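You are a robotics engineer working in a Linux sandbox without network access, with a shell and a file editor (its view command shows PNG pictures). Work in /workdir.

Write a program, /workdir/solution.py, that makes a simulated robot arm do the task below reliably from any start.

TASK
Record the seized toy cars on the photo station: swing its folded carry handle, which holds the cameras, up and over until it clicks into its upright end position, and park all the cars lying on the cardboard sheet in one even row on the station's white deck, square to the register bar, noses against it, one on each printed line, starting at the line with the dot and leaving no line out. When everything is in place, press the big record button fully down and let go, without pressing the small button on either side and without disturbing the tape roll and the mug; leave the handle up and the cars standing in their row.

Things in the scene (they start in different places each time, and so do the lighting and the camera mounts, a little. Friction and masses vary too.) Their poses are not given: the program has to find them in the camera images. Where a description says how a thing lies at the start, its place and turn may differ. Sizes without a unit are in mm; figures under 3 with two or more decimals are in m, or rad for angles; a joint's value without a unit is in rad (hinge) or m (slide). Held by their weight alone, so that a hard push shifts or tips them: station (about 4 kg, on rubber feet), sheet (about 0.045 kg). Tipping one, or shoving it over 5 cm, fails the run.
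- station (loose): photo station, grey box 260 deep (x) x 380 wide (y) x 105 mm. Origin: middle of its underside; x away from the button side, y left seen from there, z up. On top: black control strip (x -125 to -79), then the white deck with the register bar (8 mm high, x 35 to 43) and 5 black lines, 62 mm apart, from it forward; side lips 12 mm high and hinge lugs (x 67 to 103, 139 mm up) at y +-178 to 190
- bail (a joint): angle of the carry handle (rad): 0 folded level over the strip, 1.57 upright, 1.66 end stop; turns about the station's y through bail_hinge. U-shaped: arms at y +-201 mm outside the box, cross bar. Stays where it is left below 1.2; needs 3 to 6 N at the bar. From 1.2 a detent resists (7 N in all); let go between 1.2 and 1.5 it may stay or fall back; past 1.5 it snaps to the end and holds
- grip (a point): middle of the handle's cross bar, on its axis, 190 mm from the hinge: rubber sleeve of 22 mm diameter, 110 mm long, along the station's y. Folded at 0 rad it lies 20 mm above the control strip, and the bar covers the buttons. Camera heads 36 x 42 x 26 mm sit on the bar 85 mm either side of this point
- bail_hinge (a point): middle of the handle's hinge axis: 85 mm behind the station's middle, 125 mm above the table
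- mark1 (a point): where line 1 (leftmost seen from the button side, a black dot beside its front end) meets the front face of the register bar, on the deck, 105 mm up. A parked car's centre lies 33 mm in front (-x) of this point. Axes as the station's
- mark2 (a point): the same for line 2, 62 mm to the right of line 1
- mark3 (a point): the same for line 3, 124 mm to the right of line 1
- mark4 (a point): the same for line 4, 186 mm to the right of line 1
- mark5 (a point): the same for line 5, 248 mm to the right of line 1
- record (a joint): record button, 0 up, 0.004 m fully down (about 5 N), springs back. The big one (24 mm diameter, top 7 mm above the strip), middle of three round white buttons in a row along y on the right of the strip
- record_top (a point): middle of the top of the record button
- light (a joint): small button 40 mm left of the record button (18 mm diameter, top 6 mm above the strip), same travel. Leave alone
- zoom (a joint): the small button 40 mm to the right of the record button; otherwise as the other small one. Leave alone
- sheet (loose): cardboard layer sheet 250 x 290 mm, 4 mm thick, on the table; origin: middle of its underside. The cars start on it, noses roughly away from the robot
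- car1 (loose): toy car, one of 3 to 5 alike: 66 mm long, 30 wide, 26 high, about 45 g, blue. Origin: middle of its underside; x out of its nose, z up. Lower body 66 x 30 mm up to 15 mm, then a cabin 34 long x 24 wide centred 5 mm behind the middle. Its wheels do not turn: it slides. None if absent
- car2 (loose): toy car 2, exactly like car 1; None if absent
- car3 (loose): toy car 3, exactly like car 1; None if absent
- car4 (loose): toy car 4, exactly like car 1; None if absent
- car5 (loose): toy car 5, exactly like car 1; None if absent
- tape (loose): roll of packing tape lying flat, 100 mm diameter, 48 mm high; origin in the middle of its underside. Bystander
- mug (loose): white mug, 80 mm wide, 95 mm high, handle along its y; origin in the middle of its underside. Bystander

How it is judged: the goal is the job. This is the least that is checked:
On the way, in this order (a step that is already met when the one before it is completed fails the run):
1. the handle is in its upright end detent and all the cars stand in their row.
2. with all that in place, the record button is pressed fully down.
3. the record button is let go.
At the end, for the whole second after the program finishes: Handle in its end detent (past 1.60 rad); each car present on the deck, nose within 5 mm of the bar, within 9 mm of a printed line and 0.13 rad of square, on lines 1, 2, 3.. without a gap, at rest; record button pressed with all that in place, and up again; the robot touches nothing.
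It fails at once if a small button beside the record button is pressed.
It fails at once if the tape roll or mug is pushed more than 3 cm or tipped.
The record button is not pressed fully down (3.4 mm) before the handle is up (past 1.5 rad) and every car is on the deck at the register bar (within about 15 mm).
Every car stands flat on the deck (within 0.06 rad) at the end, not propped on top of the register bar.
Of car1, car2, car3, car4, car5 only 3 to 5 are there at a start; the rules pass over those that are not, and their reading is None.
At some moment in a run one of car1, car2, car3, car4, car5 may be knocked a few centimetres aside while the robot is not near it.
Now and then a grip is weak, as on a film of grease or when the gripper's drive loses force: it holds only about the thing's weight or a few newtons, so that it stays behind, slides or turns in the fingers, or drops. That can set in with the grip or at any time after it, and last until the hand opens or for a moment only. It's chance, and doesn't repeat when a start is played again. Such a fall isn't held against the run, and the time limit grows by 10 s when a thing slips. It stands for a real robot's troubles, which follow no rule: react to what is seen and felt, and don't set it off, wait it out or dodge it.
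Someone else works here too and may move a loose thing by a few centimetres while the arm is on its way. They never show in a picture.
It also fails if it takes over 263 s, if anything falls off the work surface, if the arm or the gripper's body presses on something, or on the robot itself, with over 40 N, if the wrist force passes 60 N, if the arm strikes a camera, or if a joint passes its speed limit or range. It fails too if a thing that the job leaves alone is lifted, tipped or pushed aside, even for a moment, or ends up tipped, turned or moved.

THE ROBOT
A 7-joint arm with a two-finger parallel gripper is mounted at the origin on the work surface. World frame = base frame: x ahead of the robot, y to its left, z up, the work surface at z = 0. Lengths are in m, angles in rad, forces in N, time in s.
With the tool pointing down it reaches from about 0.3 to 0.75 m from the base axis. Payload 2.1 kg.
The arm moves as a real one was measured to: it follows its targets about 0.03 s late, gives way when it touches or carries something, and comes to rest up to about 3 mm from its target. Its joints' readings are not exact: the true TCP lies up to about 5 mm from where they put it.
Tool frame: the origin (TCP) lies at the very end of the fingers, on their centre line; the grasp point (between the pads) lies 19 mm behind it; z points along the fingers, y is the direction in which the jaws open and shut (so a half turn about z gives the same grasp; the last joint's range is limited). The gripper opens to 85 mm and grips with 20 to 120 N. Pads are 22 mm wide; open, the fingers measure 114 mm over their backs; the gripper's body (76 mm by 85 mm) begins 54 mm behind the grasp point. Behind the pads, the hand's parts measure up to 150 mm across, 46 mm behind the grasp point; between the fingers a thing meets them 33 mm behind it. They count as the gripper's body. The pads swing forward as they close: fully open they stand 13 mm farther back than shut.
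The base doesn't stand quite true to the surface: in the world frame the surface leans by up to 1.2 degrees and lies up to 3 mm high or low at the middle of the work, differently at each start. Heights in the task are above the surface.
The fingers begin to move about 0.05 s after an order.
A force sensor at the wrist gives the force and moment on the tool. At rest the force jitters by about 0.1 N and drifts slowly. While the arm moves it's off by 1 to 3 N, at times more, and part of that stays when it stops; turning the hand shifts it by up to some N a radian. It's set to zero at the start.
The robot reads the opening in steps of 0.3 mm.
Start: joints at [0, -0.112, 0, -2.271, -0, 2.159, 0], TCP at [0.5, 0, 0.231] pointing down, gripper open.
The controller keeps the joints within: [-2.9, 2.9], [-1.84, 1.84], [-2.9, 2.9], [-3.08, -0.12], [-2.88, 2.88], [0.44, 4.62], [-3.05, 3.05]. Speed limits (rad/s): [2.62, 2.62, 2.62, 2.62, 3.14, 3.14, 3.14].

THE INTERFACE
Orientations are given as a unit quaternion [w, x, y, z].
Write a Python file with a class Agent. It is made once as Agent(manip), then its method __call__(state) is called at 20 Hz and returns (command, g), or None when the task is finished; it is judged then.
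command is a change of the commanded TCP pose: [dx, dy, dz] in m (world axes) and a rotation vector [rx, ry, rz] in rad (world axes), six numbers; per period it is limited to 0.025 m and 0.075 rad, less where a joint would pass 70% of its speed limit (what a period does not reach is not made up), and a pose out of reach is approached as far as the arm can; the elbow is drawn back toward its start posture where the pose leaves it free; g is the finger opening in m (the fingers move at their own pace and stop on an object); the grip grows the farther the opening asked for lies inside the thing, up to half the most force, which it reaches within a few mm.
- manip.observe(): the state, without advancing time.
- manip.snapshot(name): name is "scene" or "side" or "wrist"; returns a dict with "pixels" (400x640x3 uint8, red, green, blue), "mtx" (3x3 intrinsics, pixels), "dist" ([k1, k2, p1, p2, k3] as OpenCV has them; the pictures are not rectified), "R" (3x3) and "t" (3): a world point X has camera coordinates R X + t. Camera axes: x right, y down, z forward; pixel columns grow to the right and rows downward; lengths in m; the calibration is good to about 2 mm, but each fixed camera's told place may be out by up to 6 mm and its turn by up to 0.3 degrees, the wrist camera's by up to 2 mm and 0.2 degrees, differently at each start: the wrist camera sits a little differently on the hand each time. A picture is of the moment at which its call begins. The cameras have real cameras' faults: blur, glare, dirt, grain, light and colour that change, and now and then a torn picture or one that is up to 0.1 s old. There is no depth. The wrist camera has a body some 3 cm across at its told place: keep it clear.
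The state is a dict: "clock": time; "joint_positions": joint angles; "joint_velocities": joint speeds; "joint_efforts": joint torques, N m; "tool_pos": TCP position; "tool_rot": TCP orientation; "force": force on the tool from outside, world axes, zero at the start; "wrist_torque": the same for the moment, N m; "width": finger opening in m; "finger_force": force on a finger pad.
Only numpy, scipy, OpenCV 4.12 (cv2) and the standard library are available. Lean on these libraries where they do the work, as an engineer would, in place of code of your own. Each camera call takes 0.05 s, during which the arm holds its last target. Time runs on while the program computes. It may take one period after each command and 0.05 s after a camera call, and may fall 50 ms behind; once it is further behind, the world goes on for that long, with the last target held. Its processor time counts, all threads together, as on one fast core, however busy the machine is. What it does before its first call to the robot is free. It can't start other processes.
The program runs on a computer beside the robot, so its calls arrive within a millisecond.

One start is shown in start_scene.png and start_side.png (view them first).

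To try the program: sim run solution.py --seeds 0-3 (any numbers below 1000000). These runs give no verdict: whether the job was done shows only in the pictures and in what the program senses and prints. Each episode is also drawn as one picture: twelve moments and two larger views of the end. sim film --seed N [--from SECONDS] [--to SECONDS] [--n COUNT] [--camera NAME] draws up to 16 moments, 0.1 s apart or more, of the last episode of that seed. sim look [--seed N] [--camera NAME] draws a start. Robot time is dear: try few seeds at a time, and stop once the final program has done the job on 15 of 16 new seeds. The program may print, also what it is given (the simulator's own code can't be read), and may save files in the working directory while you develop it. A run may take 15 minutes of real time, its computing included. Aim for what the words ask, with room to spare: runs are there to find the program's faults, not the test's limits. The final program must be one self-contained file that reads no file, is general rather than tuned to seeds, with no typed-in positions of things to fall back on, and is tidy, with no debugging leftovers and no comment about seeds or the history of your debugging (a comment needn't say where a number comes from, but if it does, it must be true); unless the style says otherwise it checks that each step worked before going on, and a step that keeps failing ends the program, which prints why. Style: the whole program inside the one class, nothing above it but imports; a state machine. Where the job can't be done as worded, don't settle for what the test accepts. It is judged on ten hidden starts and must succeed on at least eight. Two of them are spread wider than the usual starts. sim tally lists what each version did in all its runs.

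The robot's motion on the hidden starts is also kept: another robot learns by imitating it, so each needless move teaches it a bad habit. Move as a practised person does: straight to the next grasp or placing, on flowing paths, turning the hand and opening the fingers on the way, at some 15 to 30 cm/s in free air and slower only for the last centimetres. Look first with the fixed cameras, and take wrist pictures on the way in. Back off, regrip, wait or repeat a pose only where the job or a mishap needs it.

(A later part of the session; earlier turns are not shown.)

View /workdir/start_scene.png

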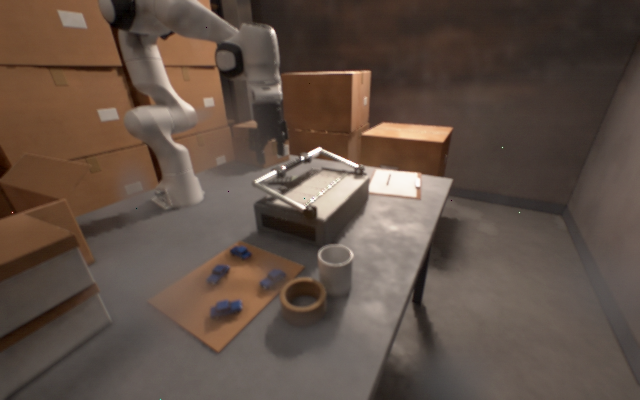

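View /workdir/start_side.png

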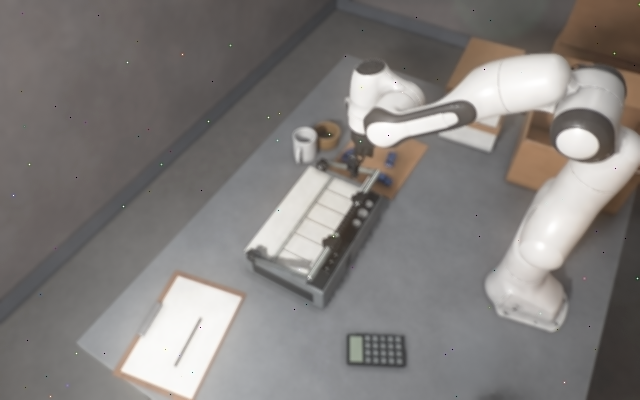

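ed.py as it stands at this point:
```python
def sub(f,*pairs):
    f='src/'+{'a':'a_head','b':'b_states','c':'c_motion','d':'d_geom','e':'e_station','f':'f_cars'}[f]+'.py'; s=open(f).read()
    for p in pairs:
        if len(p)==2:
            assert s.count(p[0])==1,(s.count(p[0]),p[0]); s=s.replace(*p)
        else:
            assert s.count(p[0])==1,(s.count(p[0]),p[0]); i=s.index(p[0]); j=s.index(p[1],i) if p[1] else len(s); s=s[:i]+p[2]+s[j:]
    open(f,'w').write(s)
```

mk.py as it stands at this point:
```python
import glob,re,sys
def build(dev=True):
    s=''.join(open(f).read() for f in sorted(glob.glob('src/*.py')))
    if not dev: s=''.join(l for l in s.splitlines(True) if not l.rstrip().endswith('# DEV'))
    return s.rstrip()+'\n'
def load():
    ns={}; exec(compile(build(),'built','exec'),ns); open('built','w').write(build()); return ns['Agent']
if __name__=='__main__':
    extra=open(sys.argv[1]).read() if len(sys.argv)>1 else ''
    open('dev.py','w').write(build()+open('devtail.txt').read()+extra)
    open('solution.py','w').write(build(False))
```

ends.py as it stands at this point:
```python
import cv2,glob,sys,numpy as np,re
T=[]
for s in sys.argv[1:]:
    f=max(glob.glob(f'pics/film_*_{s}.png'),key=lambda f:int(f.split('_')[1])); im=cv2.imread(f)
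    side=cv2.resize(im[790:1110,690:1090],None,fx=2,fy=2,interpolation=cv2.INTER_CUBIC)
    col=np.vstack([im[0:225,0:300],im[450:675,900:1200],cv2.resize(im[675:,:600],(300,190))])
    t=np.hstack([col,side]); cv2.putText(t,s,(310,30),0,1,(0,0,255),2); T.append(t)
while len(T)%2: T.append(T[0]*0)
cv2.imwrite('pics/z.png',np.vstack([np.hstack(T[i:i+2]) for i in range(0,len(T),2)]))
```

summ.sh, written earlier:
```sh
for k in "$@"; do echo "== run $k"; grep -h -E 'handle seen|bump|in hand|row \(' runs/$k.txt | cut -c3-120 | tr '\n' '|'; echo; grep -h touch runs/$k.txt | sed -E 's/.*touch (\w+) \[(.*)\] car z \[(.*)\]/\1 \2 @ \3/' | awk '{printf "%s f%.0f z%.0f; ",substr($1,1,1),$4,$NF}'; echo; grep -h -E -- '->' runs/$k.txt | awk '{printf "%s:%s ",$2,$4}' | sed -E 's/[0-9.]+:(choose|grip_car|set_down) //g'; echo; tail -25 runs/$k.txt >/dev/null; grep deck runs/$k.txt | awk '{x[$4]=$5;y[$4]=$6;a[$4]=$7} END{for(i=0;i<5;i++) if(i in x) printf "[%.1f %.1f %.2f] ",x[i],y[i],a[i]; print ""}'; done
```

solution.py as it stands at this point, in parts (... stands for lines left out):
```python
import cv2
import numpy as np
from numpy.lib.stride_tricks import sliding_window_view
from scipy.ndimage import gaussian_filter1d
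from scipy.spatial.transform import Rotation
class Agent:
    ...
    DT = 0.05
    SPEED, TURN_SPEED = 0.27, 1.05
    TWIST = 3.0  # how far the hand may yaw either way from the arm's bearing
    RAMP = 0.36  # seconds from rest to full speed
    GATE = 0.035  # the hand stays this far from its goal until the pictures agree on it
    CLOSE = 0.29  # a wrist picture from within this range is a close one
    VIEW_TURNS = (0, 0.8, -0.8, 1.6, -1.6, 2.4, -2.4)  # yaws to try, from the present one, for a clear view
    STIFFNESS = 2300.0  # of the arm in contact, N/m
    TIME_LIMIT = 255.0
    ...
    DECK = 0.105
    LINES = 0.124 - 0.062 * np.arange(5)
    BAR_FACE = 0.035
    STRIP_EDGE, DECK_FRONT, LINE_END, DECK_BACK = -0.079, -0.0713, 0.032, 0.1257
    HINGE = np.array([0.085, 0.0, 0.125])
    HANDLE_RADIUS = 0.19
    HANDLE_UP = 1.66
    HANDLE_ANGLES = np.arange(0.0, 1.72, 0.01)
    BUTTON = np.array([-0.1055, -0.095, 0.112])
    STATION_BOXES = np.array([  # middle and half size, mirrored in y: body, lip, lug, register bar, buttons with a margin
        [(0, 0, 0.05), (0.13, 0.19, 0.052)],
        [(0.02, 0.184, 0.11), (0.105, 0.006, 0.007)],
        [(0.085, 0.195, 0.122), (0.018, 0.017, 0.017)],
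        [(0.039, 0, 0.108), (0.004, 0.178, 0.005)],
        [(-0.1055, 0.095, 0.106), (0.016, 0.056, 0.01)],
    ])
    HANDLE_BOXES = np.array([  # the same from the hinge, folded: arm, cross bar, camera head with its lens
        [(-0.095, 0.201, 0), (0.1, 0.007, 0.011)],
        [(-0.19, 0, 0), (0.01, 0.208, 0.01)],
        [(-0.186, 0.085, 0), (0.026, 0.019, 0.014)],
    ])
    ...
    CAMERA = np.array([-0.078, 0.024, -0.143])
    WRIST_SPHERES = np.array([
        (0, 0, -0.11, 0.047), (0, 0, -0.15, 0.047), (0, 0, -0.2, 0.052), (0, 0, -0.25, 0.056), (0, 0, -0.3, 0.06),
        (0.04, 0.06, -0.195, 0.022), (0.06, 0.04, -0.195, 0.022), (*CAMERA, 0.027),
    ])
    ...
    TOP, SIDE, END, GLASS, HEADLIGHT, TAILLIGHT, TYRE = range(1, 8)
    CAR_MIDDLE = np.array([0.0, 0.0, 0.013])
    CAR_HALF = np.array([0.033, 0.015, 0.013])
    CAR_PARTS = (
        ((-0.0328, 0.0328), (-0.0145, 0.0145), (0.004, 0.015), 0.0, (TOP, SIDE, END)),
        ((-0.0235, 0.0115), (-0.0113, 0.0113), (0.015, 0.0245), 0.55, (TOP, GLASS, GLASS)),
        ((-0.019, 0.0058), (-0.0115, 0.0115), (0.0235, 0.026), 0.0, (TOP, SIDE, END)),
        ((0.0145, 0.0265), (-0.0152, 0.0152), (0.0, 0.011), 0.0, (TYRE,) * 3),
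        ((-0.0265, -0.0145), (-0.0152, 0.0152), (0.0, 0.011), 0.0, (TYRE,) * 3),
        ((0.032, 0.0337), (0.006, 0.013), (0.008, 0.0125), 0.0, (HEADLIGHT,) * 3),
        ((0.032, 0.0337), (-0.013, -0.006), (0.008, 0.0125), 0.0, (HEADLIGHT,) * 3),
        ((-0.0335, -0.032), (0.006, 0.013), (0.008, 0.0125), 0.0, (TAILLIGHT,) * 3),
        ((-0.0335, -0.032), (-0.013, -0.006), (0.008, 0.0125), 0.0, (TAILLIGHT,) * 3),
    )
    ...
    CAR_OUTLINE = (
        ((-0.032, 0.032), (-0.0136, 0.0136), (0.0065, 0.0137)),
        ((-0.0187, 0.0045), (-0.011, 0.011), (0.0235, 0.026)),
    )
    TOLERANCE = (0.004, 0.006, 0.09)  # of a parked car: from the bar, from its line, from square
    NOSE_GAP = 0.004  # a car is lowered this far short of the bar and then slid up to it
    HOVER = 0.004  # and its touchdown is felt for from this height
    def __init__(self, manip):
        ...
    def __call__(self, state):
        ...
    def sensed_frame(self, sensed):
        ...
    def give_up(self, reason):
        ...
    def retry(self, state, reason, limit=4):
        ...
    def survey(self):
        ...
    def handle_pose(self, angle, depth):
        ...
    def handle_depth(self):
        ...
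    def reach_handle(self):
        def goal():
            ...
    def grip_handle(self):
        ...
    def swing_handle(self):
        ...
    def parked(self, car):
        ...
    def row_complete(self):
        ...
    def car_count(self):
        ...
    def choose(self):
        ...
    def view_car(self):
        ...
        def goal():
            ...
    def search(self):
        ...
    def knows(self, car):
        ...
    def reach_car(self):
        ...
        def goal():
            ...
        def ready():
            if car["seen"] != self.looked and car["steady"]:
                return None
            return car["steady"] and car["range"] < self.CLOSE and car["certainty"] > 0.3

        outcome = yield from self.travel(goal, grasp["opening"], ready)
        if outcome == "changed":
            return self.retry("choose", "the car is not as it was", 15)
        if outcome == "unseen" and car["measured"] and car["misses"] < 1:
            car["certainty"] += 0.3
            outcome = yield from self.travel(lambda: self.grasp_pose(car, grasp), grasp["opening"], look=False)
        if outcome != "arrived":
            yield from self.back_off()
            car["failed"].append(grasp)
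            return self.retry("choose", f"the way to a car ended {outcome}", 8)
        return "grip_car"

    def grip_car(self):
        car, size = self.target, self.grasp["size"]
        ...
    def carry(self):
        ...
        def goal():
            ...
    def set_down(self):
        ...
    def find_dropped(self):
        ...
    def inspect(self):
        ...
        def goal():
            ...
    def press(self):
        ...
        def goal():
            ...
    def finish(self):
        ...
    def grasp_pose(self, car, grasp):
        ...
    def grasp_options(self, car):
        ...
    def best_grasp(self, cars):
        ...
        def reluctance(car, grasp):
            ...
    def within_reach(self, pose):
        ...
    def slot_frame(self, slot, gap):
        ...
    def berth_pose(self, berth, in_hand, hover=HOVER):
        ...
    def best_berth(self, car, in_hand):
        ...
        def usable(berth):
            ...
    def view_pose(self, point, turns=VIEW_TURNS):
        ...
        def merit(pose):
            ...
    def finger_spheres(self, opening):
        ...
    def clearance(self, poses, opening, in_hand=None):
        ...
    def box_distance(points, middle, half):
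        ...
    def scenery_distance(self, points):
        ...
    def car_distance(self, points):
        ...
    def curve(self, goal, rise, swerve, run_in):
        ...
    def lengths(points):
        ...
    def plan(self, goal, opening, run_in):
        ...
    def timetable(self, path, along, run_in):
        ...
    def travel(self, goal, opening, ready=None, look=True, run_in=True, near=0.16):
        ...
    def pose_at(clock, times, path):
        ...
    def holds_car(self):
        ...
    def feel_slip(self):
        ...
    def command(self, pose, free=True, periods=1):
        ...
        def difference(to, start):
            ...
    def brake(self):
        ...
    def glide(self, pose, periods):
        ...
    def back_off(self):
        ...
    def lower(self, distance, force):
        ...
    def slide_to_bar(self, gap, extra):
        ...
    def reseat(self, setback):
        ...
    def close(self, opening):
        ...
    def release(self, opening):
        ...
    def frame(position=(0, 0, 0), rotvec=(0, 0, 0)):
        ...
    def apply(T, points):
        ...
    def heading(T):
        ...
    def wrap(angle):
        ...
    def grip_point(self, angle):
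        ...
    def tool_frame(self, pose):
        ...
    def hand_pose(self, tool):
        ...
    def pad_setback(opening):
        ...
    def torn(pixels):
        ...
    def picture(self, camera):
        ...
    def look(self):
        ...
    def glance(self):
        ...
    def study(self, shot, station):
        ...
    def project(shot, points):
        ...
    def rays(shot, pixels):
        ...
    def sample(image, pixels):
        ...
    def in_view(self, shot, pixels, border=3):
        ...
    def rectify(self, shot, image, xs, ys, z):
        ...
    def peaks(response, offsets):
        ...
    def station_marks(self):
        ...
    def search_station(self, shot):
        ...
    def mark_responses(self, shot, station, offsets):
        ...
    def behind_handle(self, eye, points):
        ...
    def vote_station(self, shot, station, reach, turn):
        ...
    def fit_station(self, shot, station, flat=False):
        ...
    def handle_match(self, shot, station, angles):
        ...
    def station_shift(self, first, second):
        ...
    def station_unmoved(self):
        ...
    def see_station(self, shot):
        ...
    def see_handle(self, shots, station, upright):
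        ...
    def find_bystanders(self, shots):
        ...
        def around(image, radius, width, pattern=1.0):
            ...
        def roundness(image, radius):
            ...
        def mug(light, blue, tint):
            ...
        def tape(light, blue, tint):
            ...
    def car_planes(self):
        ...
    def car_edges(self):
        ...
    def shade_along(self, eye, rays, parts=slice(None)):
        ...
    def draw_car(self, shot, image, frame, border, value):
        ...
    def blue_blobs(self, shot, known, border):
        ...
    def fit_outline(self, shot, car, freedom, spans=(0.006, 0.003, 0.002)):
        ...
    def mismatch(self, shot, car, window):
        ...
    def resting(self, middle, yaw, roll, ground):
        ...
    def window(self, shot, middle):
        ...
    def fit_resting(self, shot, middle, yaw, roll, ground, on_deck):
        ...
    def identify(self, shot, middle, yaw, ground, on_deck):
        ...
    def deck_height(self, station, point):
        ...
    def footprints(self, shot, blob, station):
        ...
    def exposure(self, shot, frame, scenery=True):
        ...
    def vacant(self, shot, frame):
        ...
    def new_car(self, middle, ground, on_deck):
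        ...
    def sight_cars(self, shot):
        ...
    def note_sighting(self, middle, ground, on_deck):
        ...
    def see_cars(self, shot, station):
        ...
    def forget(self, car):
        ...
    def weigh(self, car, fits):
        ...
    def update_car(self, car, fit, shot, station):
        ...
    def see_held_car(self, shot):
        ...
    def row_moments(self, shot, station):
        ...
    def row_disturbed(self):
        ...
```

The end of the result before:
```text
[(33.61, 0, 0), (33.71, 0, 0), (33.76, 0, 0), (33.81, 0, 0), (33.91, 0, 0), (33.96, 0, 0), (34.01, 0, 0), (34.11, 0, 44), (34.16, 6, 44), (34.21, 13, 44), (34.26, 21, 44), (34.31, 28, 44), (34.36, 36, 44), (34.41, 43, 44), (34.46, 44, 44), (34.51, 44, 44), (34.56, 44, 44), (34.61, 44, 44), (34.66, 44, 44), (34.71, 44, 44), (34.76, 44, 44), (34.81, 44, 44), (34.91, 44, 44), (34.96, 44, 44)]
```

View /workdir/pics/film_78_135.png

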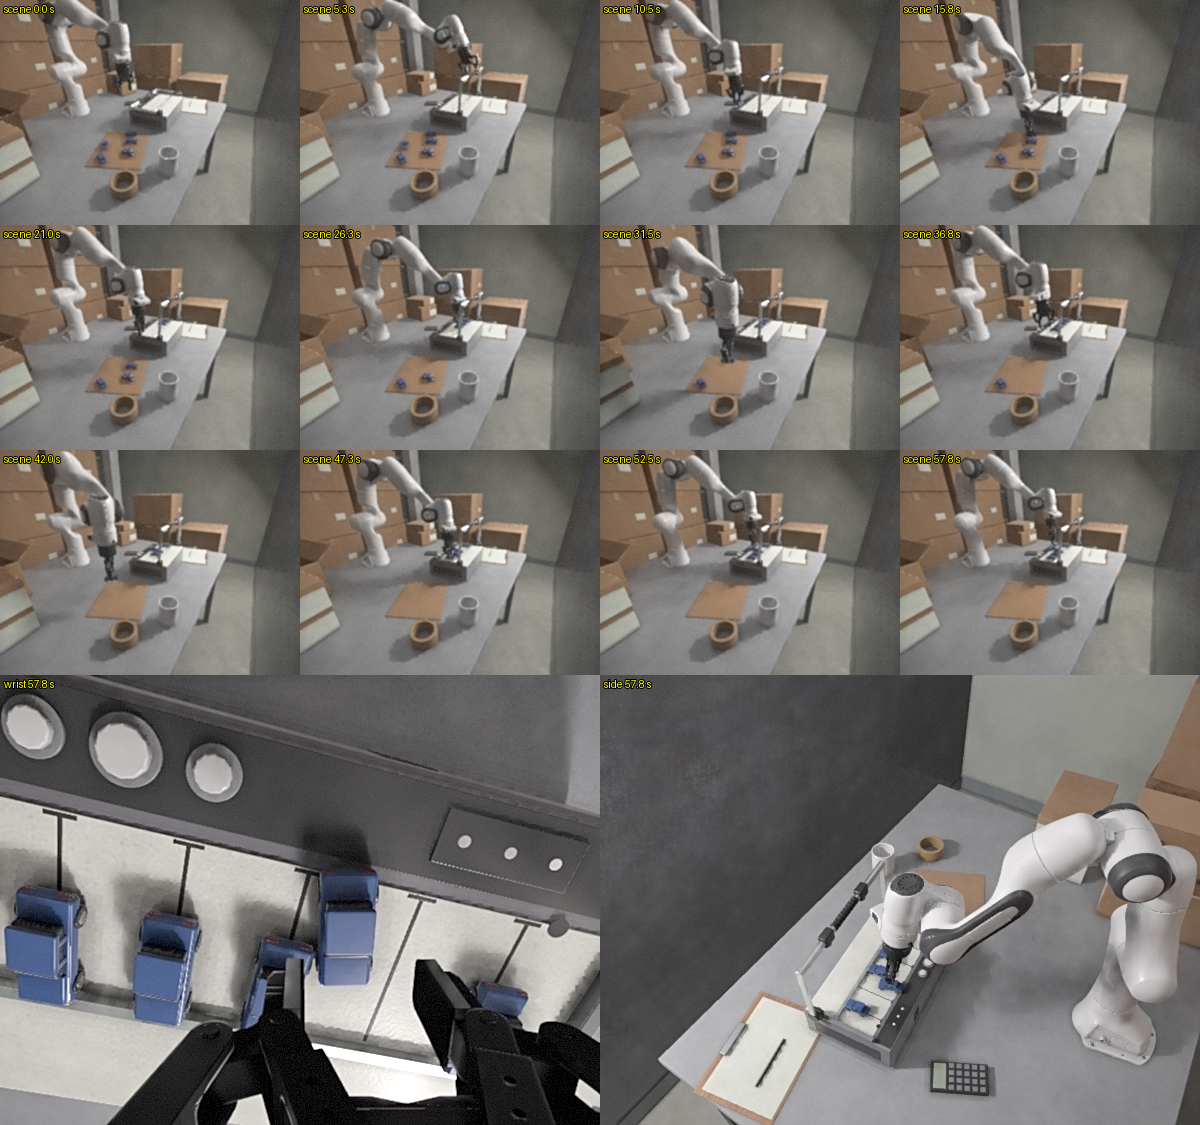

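```bash
cd /workdir && python3 - <<'E'
from ed import sub
sub('b',('''            car["failed"].append(grasp)
''','''            car["failed"].append(grasp)
            if len(car["failed"]) > 1:  # a neighbour that the fingers hide may not be where it is believed to be
                view = self.view_pose(car["middle"], (1.2, -1.2, 2.0, -2.0))
                yield from self.travel(lambda: view, self.opening, run_in=False)
                self.look()
'''))
E
python3 mk.py; sim run dev.py --seeds 133-135 2>&1 | tail -30; bash summ.sh 30 31 32
```

```text
seed 133: ran (36.08 s, 0.38 s of it while the program computed)
  peaks (forces smoothed over 0.04 s; joint_speed as a share of its limit): {'wrist_N': 17.0, 'joint_speed': 0.61}; upsets: ['station was moved 21 mm at 1.5 s']
  printed:
    Done at 34.7 s: handle up, 3 cars in their row, record pressed.
    run 30
seed 134: ran (47.52 s, 0.67 s of it while the program computed)
  peaks (forces smoothed over 0.04 s; joint_speed as a share of its limit): {'wrist_N': 22.61, 'joint_speed': 0.59}; upsets: ['station was moved 31 mm at 2.5 s', 'car3 knocked at 8.8 s']
  printed:
    3.3 s: the way to the handle ended bumped; trying again.
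    Done at 46.1 s: handle up, 4 cars in their row, record pressed.
    run 31
seed 135: ran (63.08 s, 0.28 s of it while the program computed)
  peaks (forces smoothed over 0.04 s; joint_speed as a share of its limit): {'wrist_N': 16.52, 'joint_speed': 0.59}; upsets: ['car3 knocked at 39.2 s']
  printed:
    47.9 s: the row is not in order; trying again.
    48.3 s: the car is not as it was; trying again.
    Done at 61.6 s: handle up, 5 cars in their row, record pressed.
    run 32
seed 133 drawn, picture: /workdir/pics/film_84_133.png
seed 134 drawn, picture: /workdir/pics/film_84_134.png
seed 135 drawn, picture: /workdir/pics/film_84_135.png
3 run
== run 30
0.00 handle seen at 0.110 1.543|5.38 handle seen at 1.680 1.163|9.57 in hand 0.000|11.78 in hand -2.000|12.47 in hand -1.500|12.68 in hand -1.500|12.88 in hand -1.500|18.68 in hand -0.500|20.12 in hand -0.500|20.52 in hand -0.500|20.73 in hand -0.500|20.93 in hand -0.500|27.48 in hand -0.500|28.88 in hand -1.000|29.38 in hand -1.000|29.57 in hand -1.500|29.77 in hand -1.000|
T f4 z105; T f9 z100; T f6 z105; 
0.00:reach_handle 3.02:grip_handle 3.42:swing_handle 5.38:reach_car 8.97:carry 14.12:reach_car 18.12:carry 23.12:reach_car 26.93:carry 31.02:inspect 31.77:press 34.52:finish 34.67:None 
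[2.4 1.3 0.02] [-0.3 0.9 0.11] [-0.8 0.5 -0.00] 
== run 31
0.00 handle seen at 0.030 1.791|2.80 bump [-12.4  -5.5  41.1] 0.022|6.95 handle seen at 1.630 1.400|11.85 in hand -1.000|13.90 in hand -1.000|14.30 in hand -1.000|14.50 in hand -1.000|14.70 in hand -0.500|20.50 in hand 0.500|22.30 in hand 0.000|22.70 in hand 0.000|22.90 in hand 0.000|23.10 in hand 0.000|28.50 in hand -0.500|29.90 in hand -1.500|30.35 in hand 0.000|30.55 in hand 0.000|30.75 in hand 0.000|36.65 in hand 0.000|38.15 in hand -1.500|38.90 in hand -0.500|39.10 in hand 0.000|39.30 in hand 0.000|39.50 in hand 0.000|
T f4 z108; T f5 z107; T f4 z108; T f6 z104; 
0.00:reach_handle 3.30:reach_handle 4.50:grip_handle 4.90:swing_handle 6.95:reach_car 11.30:carry 15.70:reach_car 19.95:carry 24.15:reach_car 27.95:carry 31.80:reach_car 36.00:carry 40.70:inspect 43.20:press 45.95:finish 46.10:None 
[-2.1 -22.9 0.04] [0.7 -1.0 0.00] [-1.4 -1.1 0.00] [-1.5 -0.9 -0.00] 
== run 32
0.00 handle seen at 0.000 1.897|5.12 handle seen at 1.630 1.567|9.47 in hand 0.000|11.02 in hand 0.000|11.42 in hand 0.000|11.62 in hand 0.000|11.82 in hand -0.500|17.87 in hand 0.500|18.72 in hand 25.000|19.12 in hand 0.000|19.32 in hand 0.000|19.52 in hand 0.000|24.32 in hand 26.000|25.12 in hand -1.000|25.52 in hand 0.500|25.77 in hand 1.000|25.97 in hand 26.000|32.42 in hand -1.000|34.17 in hand -1.500|34.92 in hand -0.500|35.12 in hand -0.500|35.32 in hand -0.500|35.52 in hand 0.000|42.22 in hand -0.500|44.17 in hand -1.000|45.07 in hand -1.000|45.27 in hand -0.500|45.47 in hand 0.000|45.67 in hand -0.500|
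T f10 z100; T f8 z105; T f8 z104; T f3 z108; T f4 z109; T f6 z103; T f5 z104; 
0.00:reach_handle 2.67:grip_handle 3.07:swing_handle 5.12:reach_car 8.92:carry 14.22:reach_car 17.32:carry 20.62:reach_car 23.77:carry 27.22:reach_car 31.77:carry 36.57:reach_car 41.52:carry 46.77:inspect 47.87:reach_car 48.32:reach_car 50.77:carry 52.87:reach_car 55.92:carry 57.87:inspect 58.77:press 61.47:finish 61.62:None 
[-1.1 -0.2 0.04] [-1.2 2.0 0.07] [-0.2 1.8 0.02] [0.3 -0.0 0.01] [1.0 0.8 -0.01]
```

```bash
cd /workdir && grep -E 'deck 1|row|grip ' runs/30.txt | cut -c1-140; grep -E 'row' runs/31.txt runs/32.txt;  python3 ends.py 133 134 135 135
```

View /workdir/pics/z.png

```text
1 8.97 grip 28.615 57.720 [-0.53  -1.481  0.641] q7 2.899 err [ 1.3 -0.7  1.9 -4.2  2.  -0.1] ground 7.141
1 18.12 grip 27.730 60.468 [ 0.539 -0.311  0.79 ] q7 -0.188 err [ 0.462  0.472  1.59   0.583 -1.631  1.742] ground 11.551
2 23.68 deck 1 -0.724 0.869 -0.007 range 0.217 share 0.930
1 26.93 grip 28.025 60.697 [-0.904 -0.917  0.088] q7 -2.630 err [-0.204 -1.434  1.547  0.144  0.328 -0.988] ground 6.655
2 31.77 deck 1 -0.756 -0.395 0.009 range 0.237 share 1.000
2 32.38 deck 1 -0.350 0.947 0.109 range 0.344 share 0.842
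1 33.27 row 0 (0.000 0.100 -1.100 -0.000 0.200) True
1 33.27 row 1 (-0.200 -0.200 -1.700 0.300 0.200) True
1 33.27 row 2 (0.300 -0.200 -4.000 0.000 0.100) True
1 34.67 row 0 (0.600 0.200 -1.200 -0.100 0.100) True
1 34.67 row 1 (0.000 -0.100 -1.700 0.200 0.000) True
1 34.67 row 2 (-0.300 0.300 -0.500 -0.100 0.000) True
runs/31.txt:1 44.70 row 0 (-0.200 0.100 0.900 0.000 -0.000) True
runs/31.txt:1 44.70 row 1 (0.300 -0.100 -1.400 0.200 -0.100) True
runs/31.txt:1 44.70 row 2 (0.400 0.000 -0.300 0.100 -0.200) True
runs/31.txt:1 44.70 row 3 (1.000 1.800 -0.800 -0.100 0.100) True
runs/31.txt:1 46.10 row 0 (-0.100 -0.100 0.500 -0.000 -0.100) True
runs/31.txt:1 46.10 row 1 (-0.500 -0.200 0.300 -0.100 -0.100) True
runs/31.txt:1 46.10 row 2 (-0.200 -0.300 0.700 -0.000 -0.100) True
runs/31.txt:1 46.10 row 3 (-0.300 -0.000 1.000 -0.000 -0.100) True
runs/32.txt:1 60.42 row 0 (-0.300 -0.000 -0.100 0.100 -0.000) True
runs/32.txt:1 60.42 row 1 (-0.100 0.400 0.400 0.200 -0.100) True
runs/32.txt:1 60.42 row 2 (0.600 0.300 1.800 -0.000 0.100) True
runs/32.txt:1 60.42 row 3 (1.000 -1.800 1.000 -0.300 0.300) True
runs/32.txt:1 60.42 row 4 (1.600 -1.300 -2.700 -0.400 0.500) True
runs/32.txt:1 61.62 row 0 (-0.000 0.100 0.000 0.100 0.100) True
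runs/32.txt:1 61.62 row 1 (0.000 0.000 -0.100 0.100 0.100) True
runs/32.txt:1 61.62 row 2 (-0.000 -0.000 -0.300 0.000 0.100) True
runs/32.txt:1 61.62 row 3 (-0.100 0.000 -0.100 -0.000 0.000) True
runs/32.txt:1 61.62 row 4 (-0.300 0.100 0.100 0.100 -0.000) True
```

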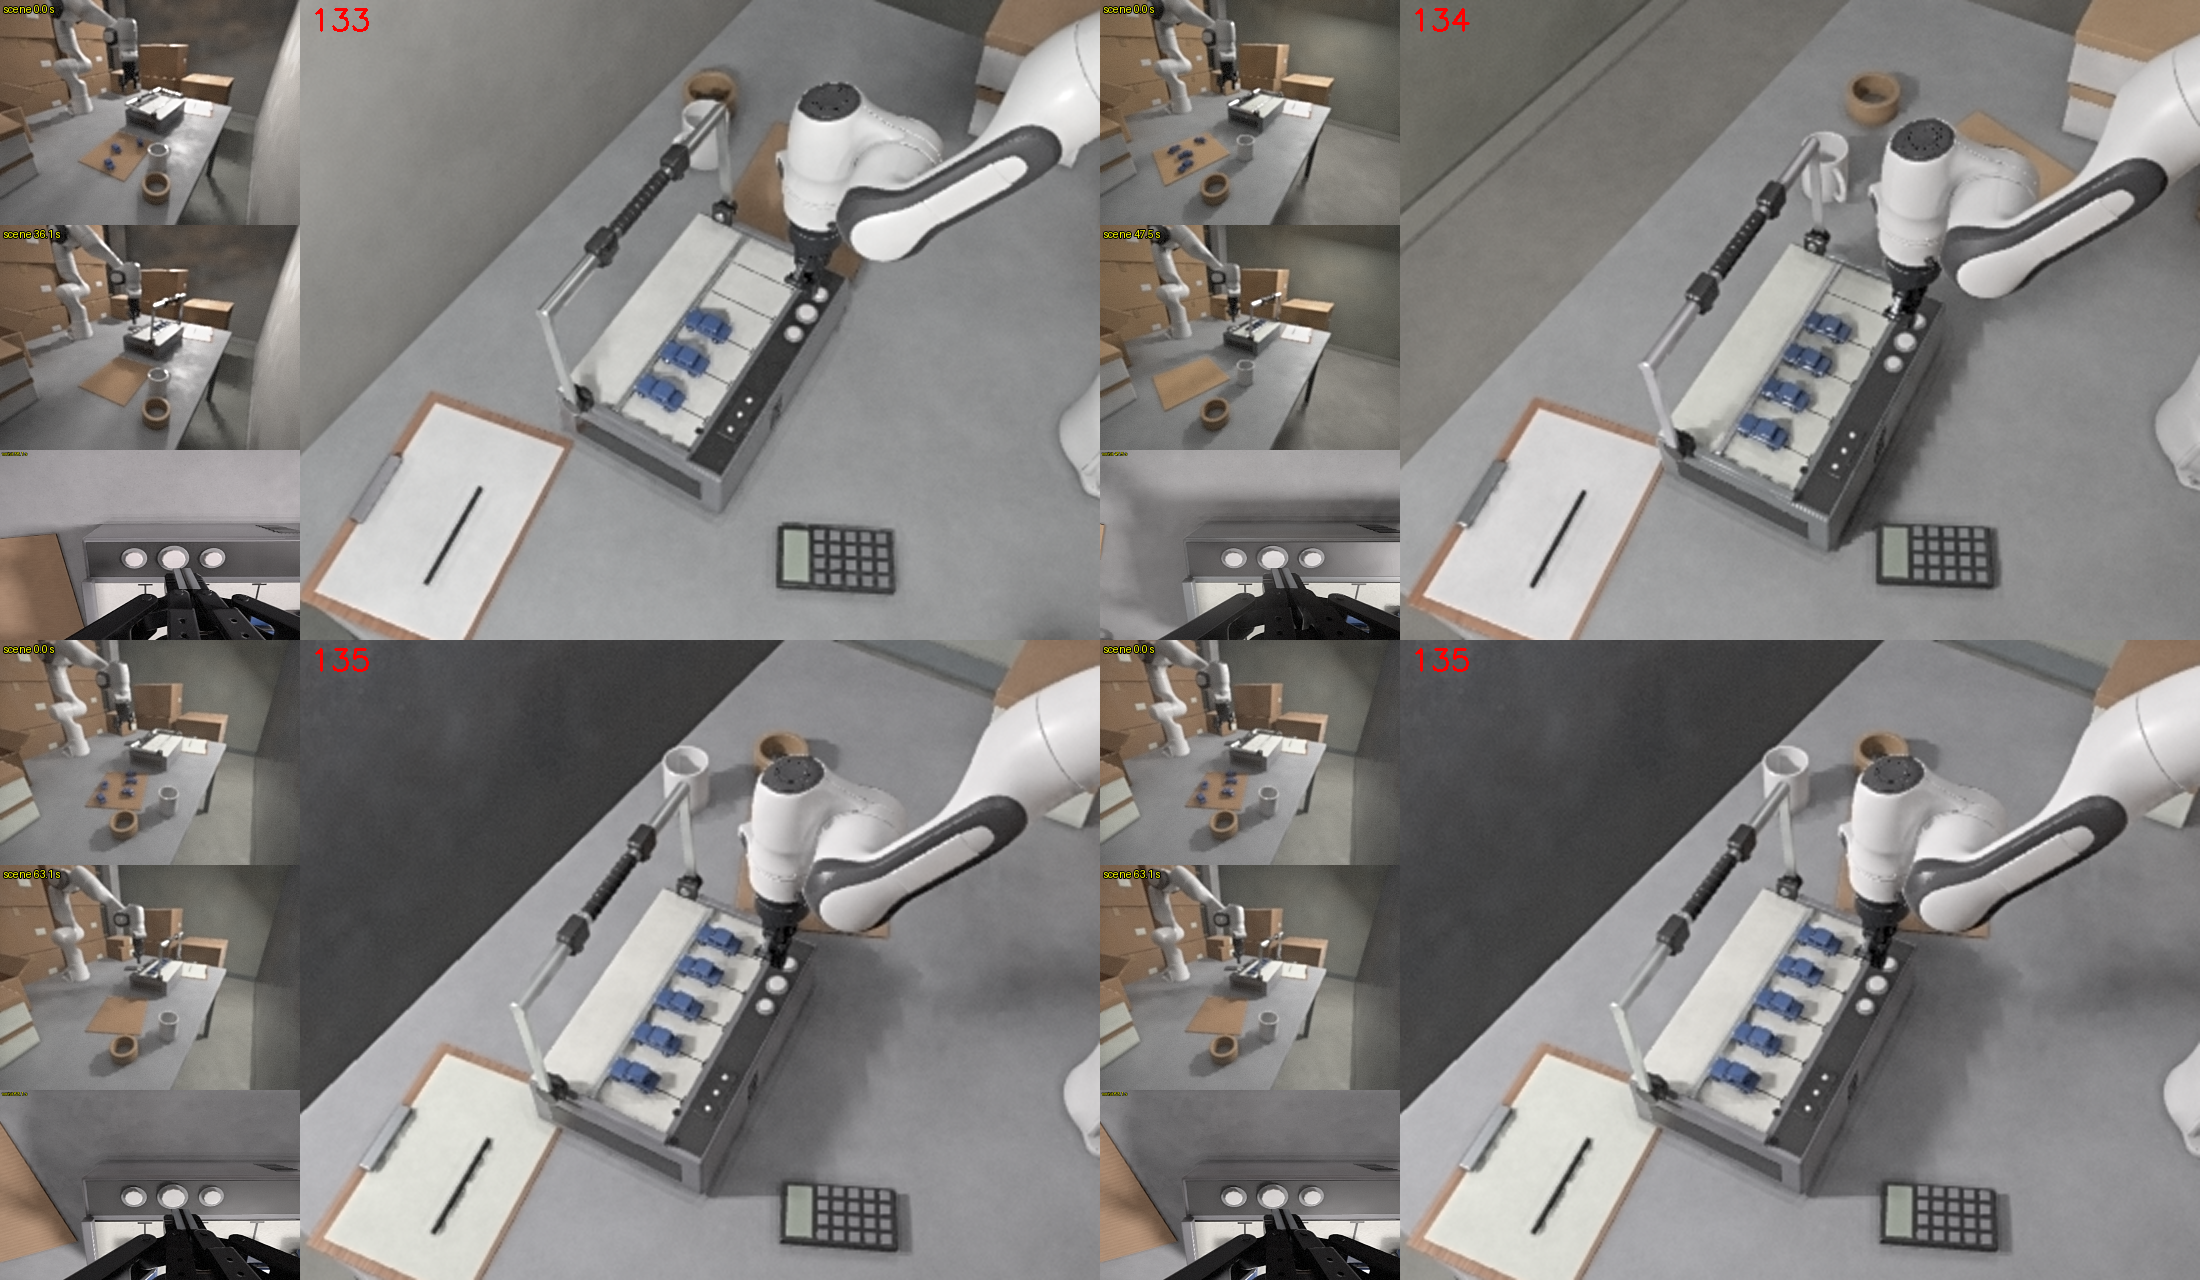

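```bash
cd /workdir && cat mk.py; ls *.inj inj* 2>/dev/null
```

```text
import glob,re,sys
def build(dev=True):
    s=''.join(open(f).read() for f in sorted(glob.glob('src/*.py')))
    if not dev: s=''.join(l for l in s.splitlines(True) if not l.rstrip().endswith('# DEV'))
    return s.rstrip()+'\n'
def load():
    ns={}; exec(compile(build(),'built','exec'),ns); open('built','w').write(build()); return ns['Agent']
if __name__=='__main__':
    extra=open(sys.argv[1]).read() if len(sys.argv)>1 else ''
    open('dev.py','w').write(build()+open('devtail.txt').read()+extra)
    open('solution.py','w').write(build(False))
inj1.txt
inj2.txt
inj3.txt
inj4.txt
```

```bash
cd /workdir && cat > inj5.txt <<'E'

_travel = Agent.travel
def travel(self, goal, opening, ready=None, **k):
    out = yield from _travel(self, goal, opening, ready, **k)
    if self.state == "reach_car" and ready is not None and out == "arrived" and sum(c["slot"] is not None for c in self.cars) == 1 and getattr(self, "nb", 0) < 3:
        self.nb = getattr(self, "nb", 0) + 1
        print("forced bump", self.grasp)
        return "bumped"
    return out
Agent.travel = travel
E
python3 mk.py inj5.txt; sim run dev.py --seeds 133 2>&1 | tail -30; bash summ.sh 33; python3 mk.py; md5sum solution.py
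```

```text
seed 133: stopped at 9.12 s: the program stopped with an error, or used up its computing time (9.12 s, 0.17 s of it while the program computed)
  peaks (forces smoothed over 0.04 s; joint_speed as a share of its limit): {'wrist_N': 16.84, 'joint_speed': 0.56}; upsets: ['station was moved 21 mm at 1.4 s']
  printed:
    Traceback (most recent call last):
      File "/workdir/dev.py", line 116, in __call__
        return next(self.running), self.opening
               ~~~~^^^^^^^^^^^^^^
      File "/workdir/dev.py", line 361, in carry
        outcome = yield from self.travel(goal, self.opening, (lambda: self.station_steady) if look else None, look)
                             ~~~~~~~~~~~^^^^^^^^^^^^^^^^^^^^^^^^^^^^^^^^^^^^^^^^^^^^^^^^^^^^^^^^^^^^^^^^^^^^^^^^^^^
    TypeError: travel() takes from 3 to 4 positional arguments but 5 were given
seed 133 drawn, picture: /workdir/pics/film_85_133.png
1 run
== run 33




20409acd67f59a39c19d7a2f3078c9a8  solution.py
grep: runs/33.txt: No such file or directory
grep: runs/33.txt: No such file or directory
grep: runs/33.txt: No such file or directory
tail: cannot open 'runs/33.txt' for reading: No such file or directory
grep: runs/33.txt: No such file or directory
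```

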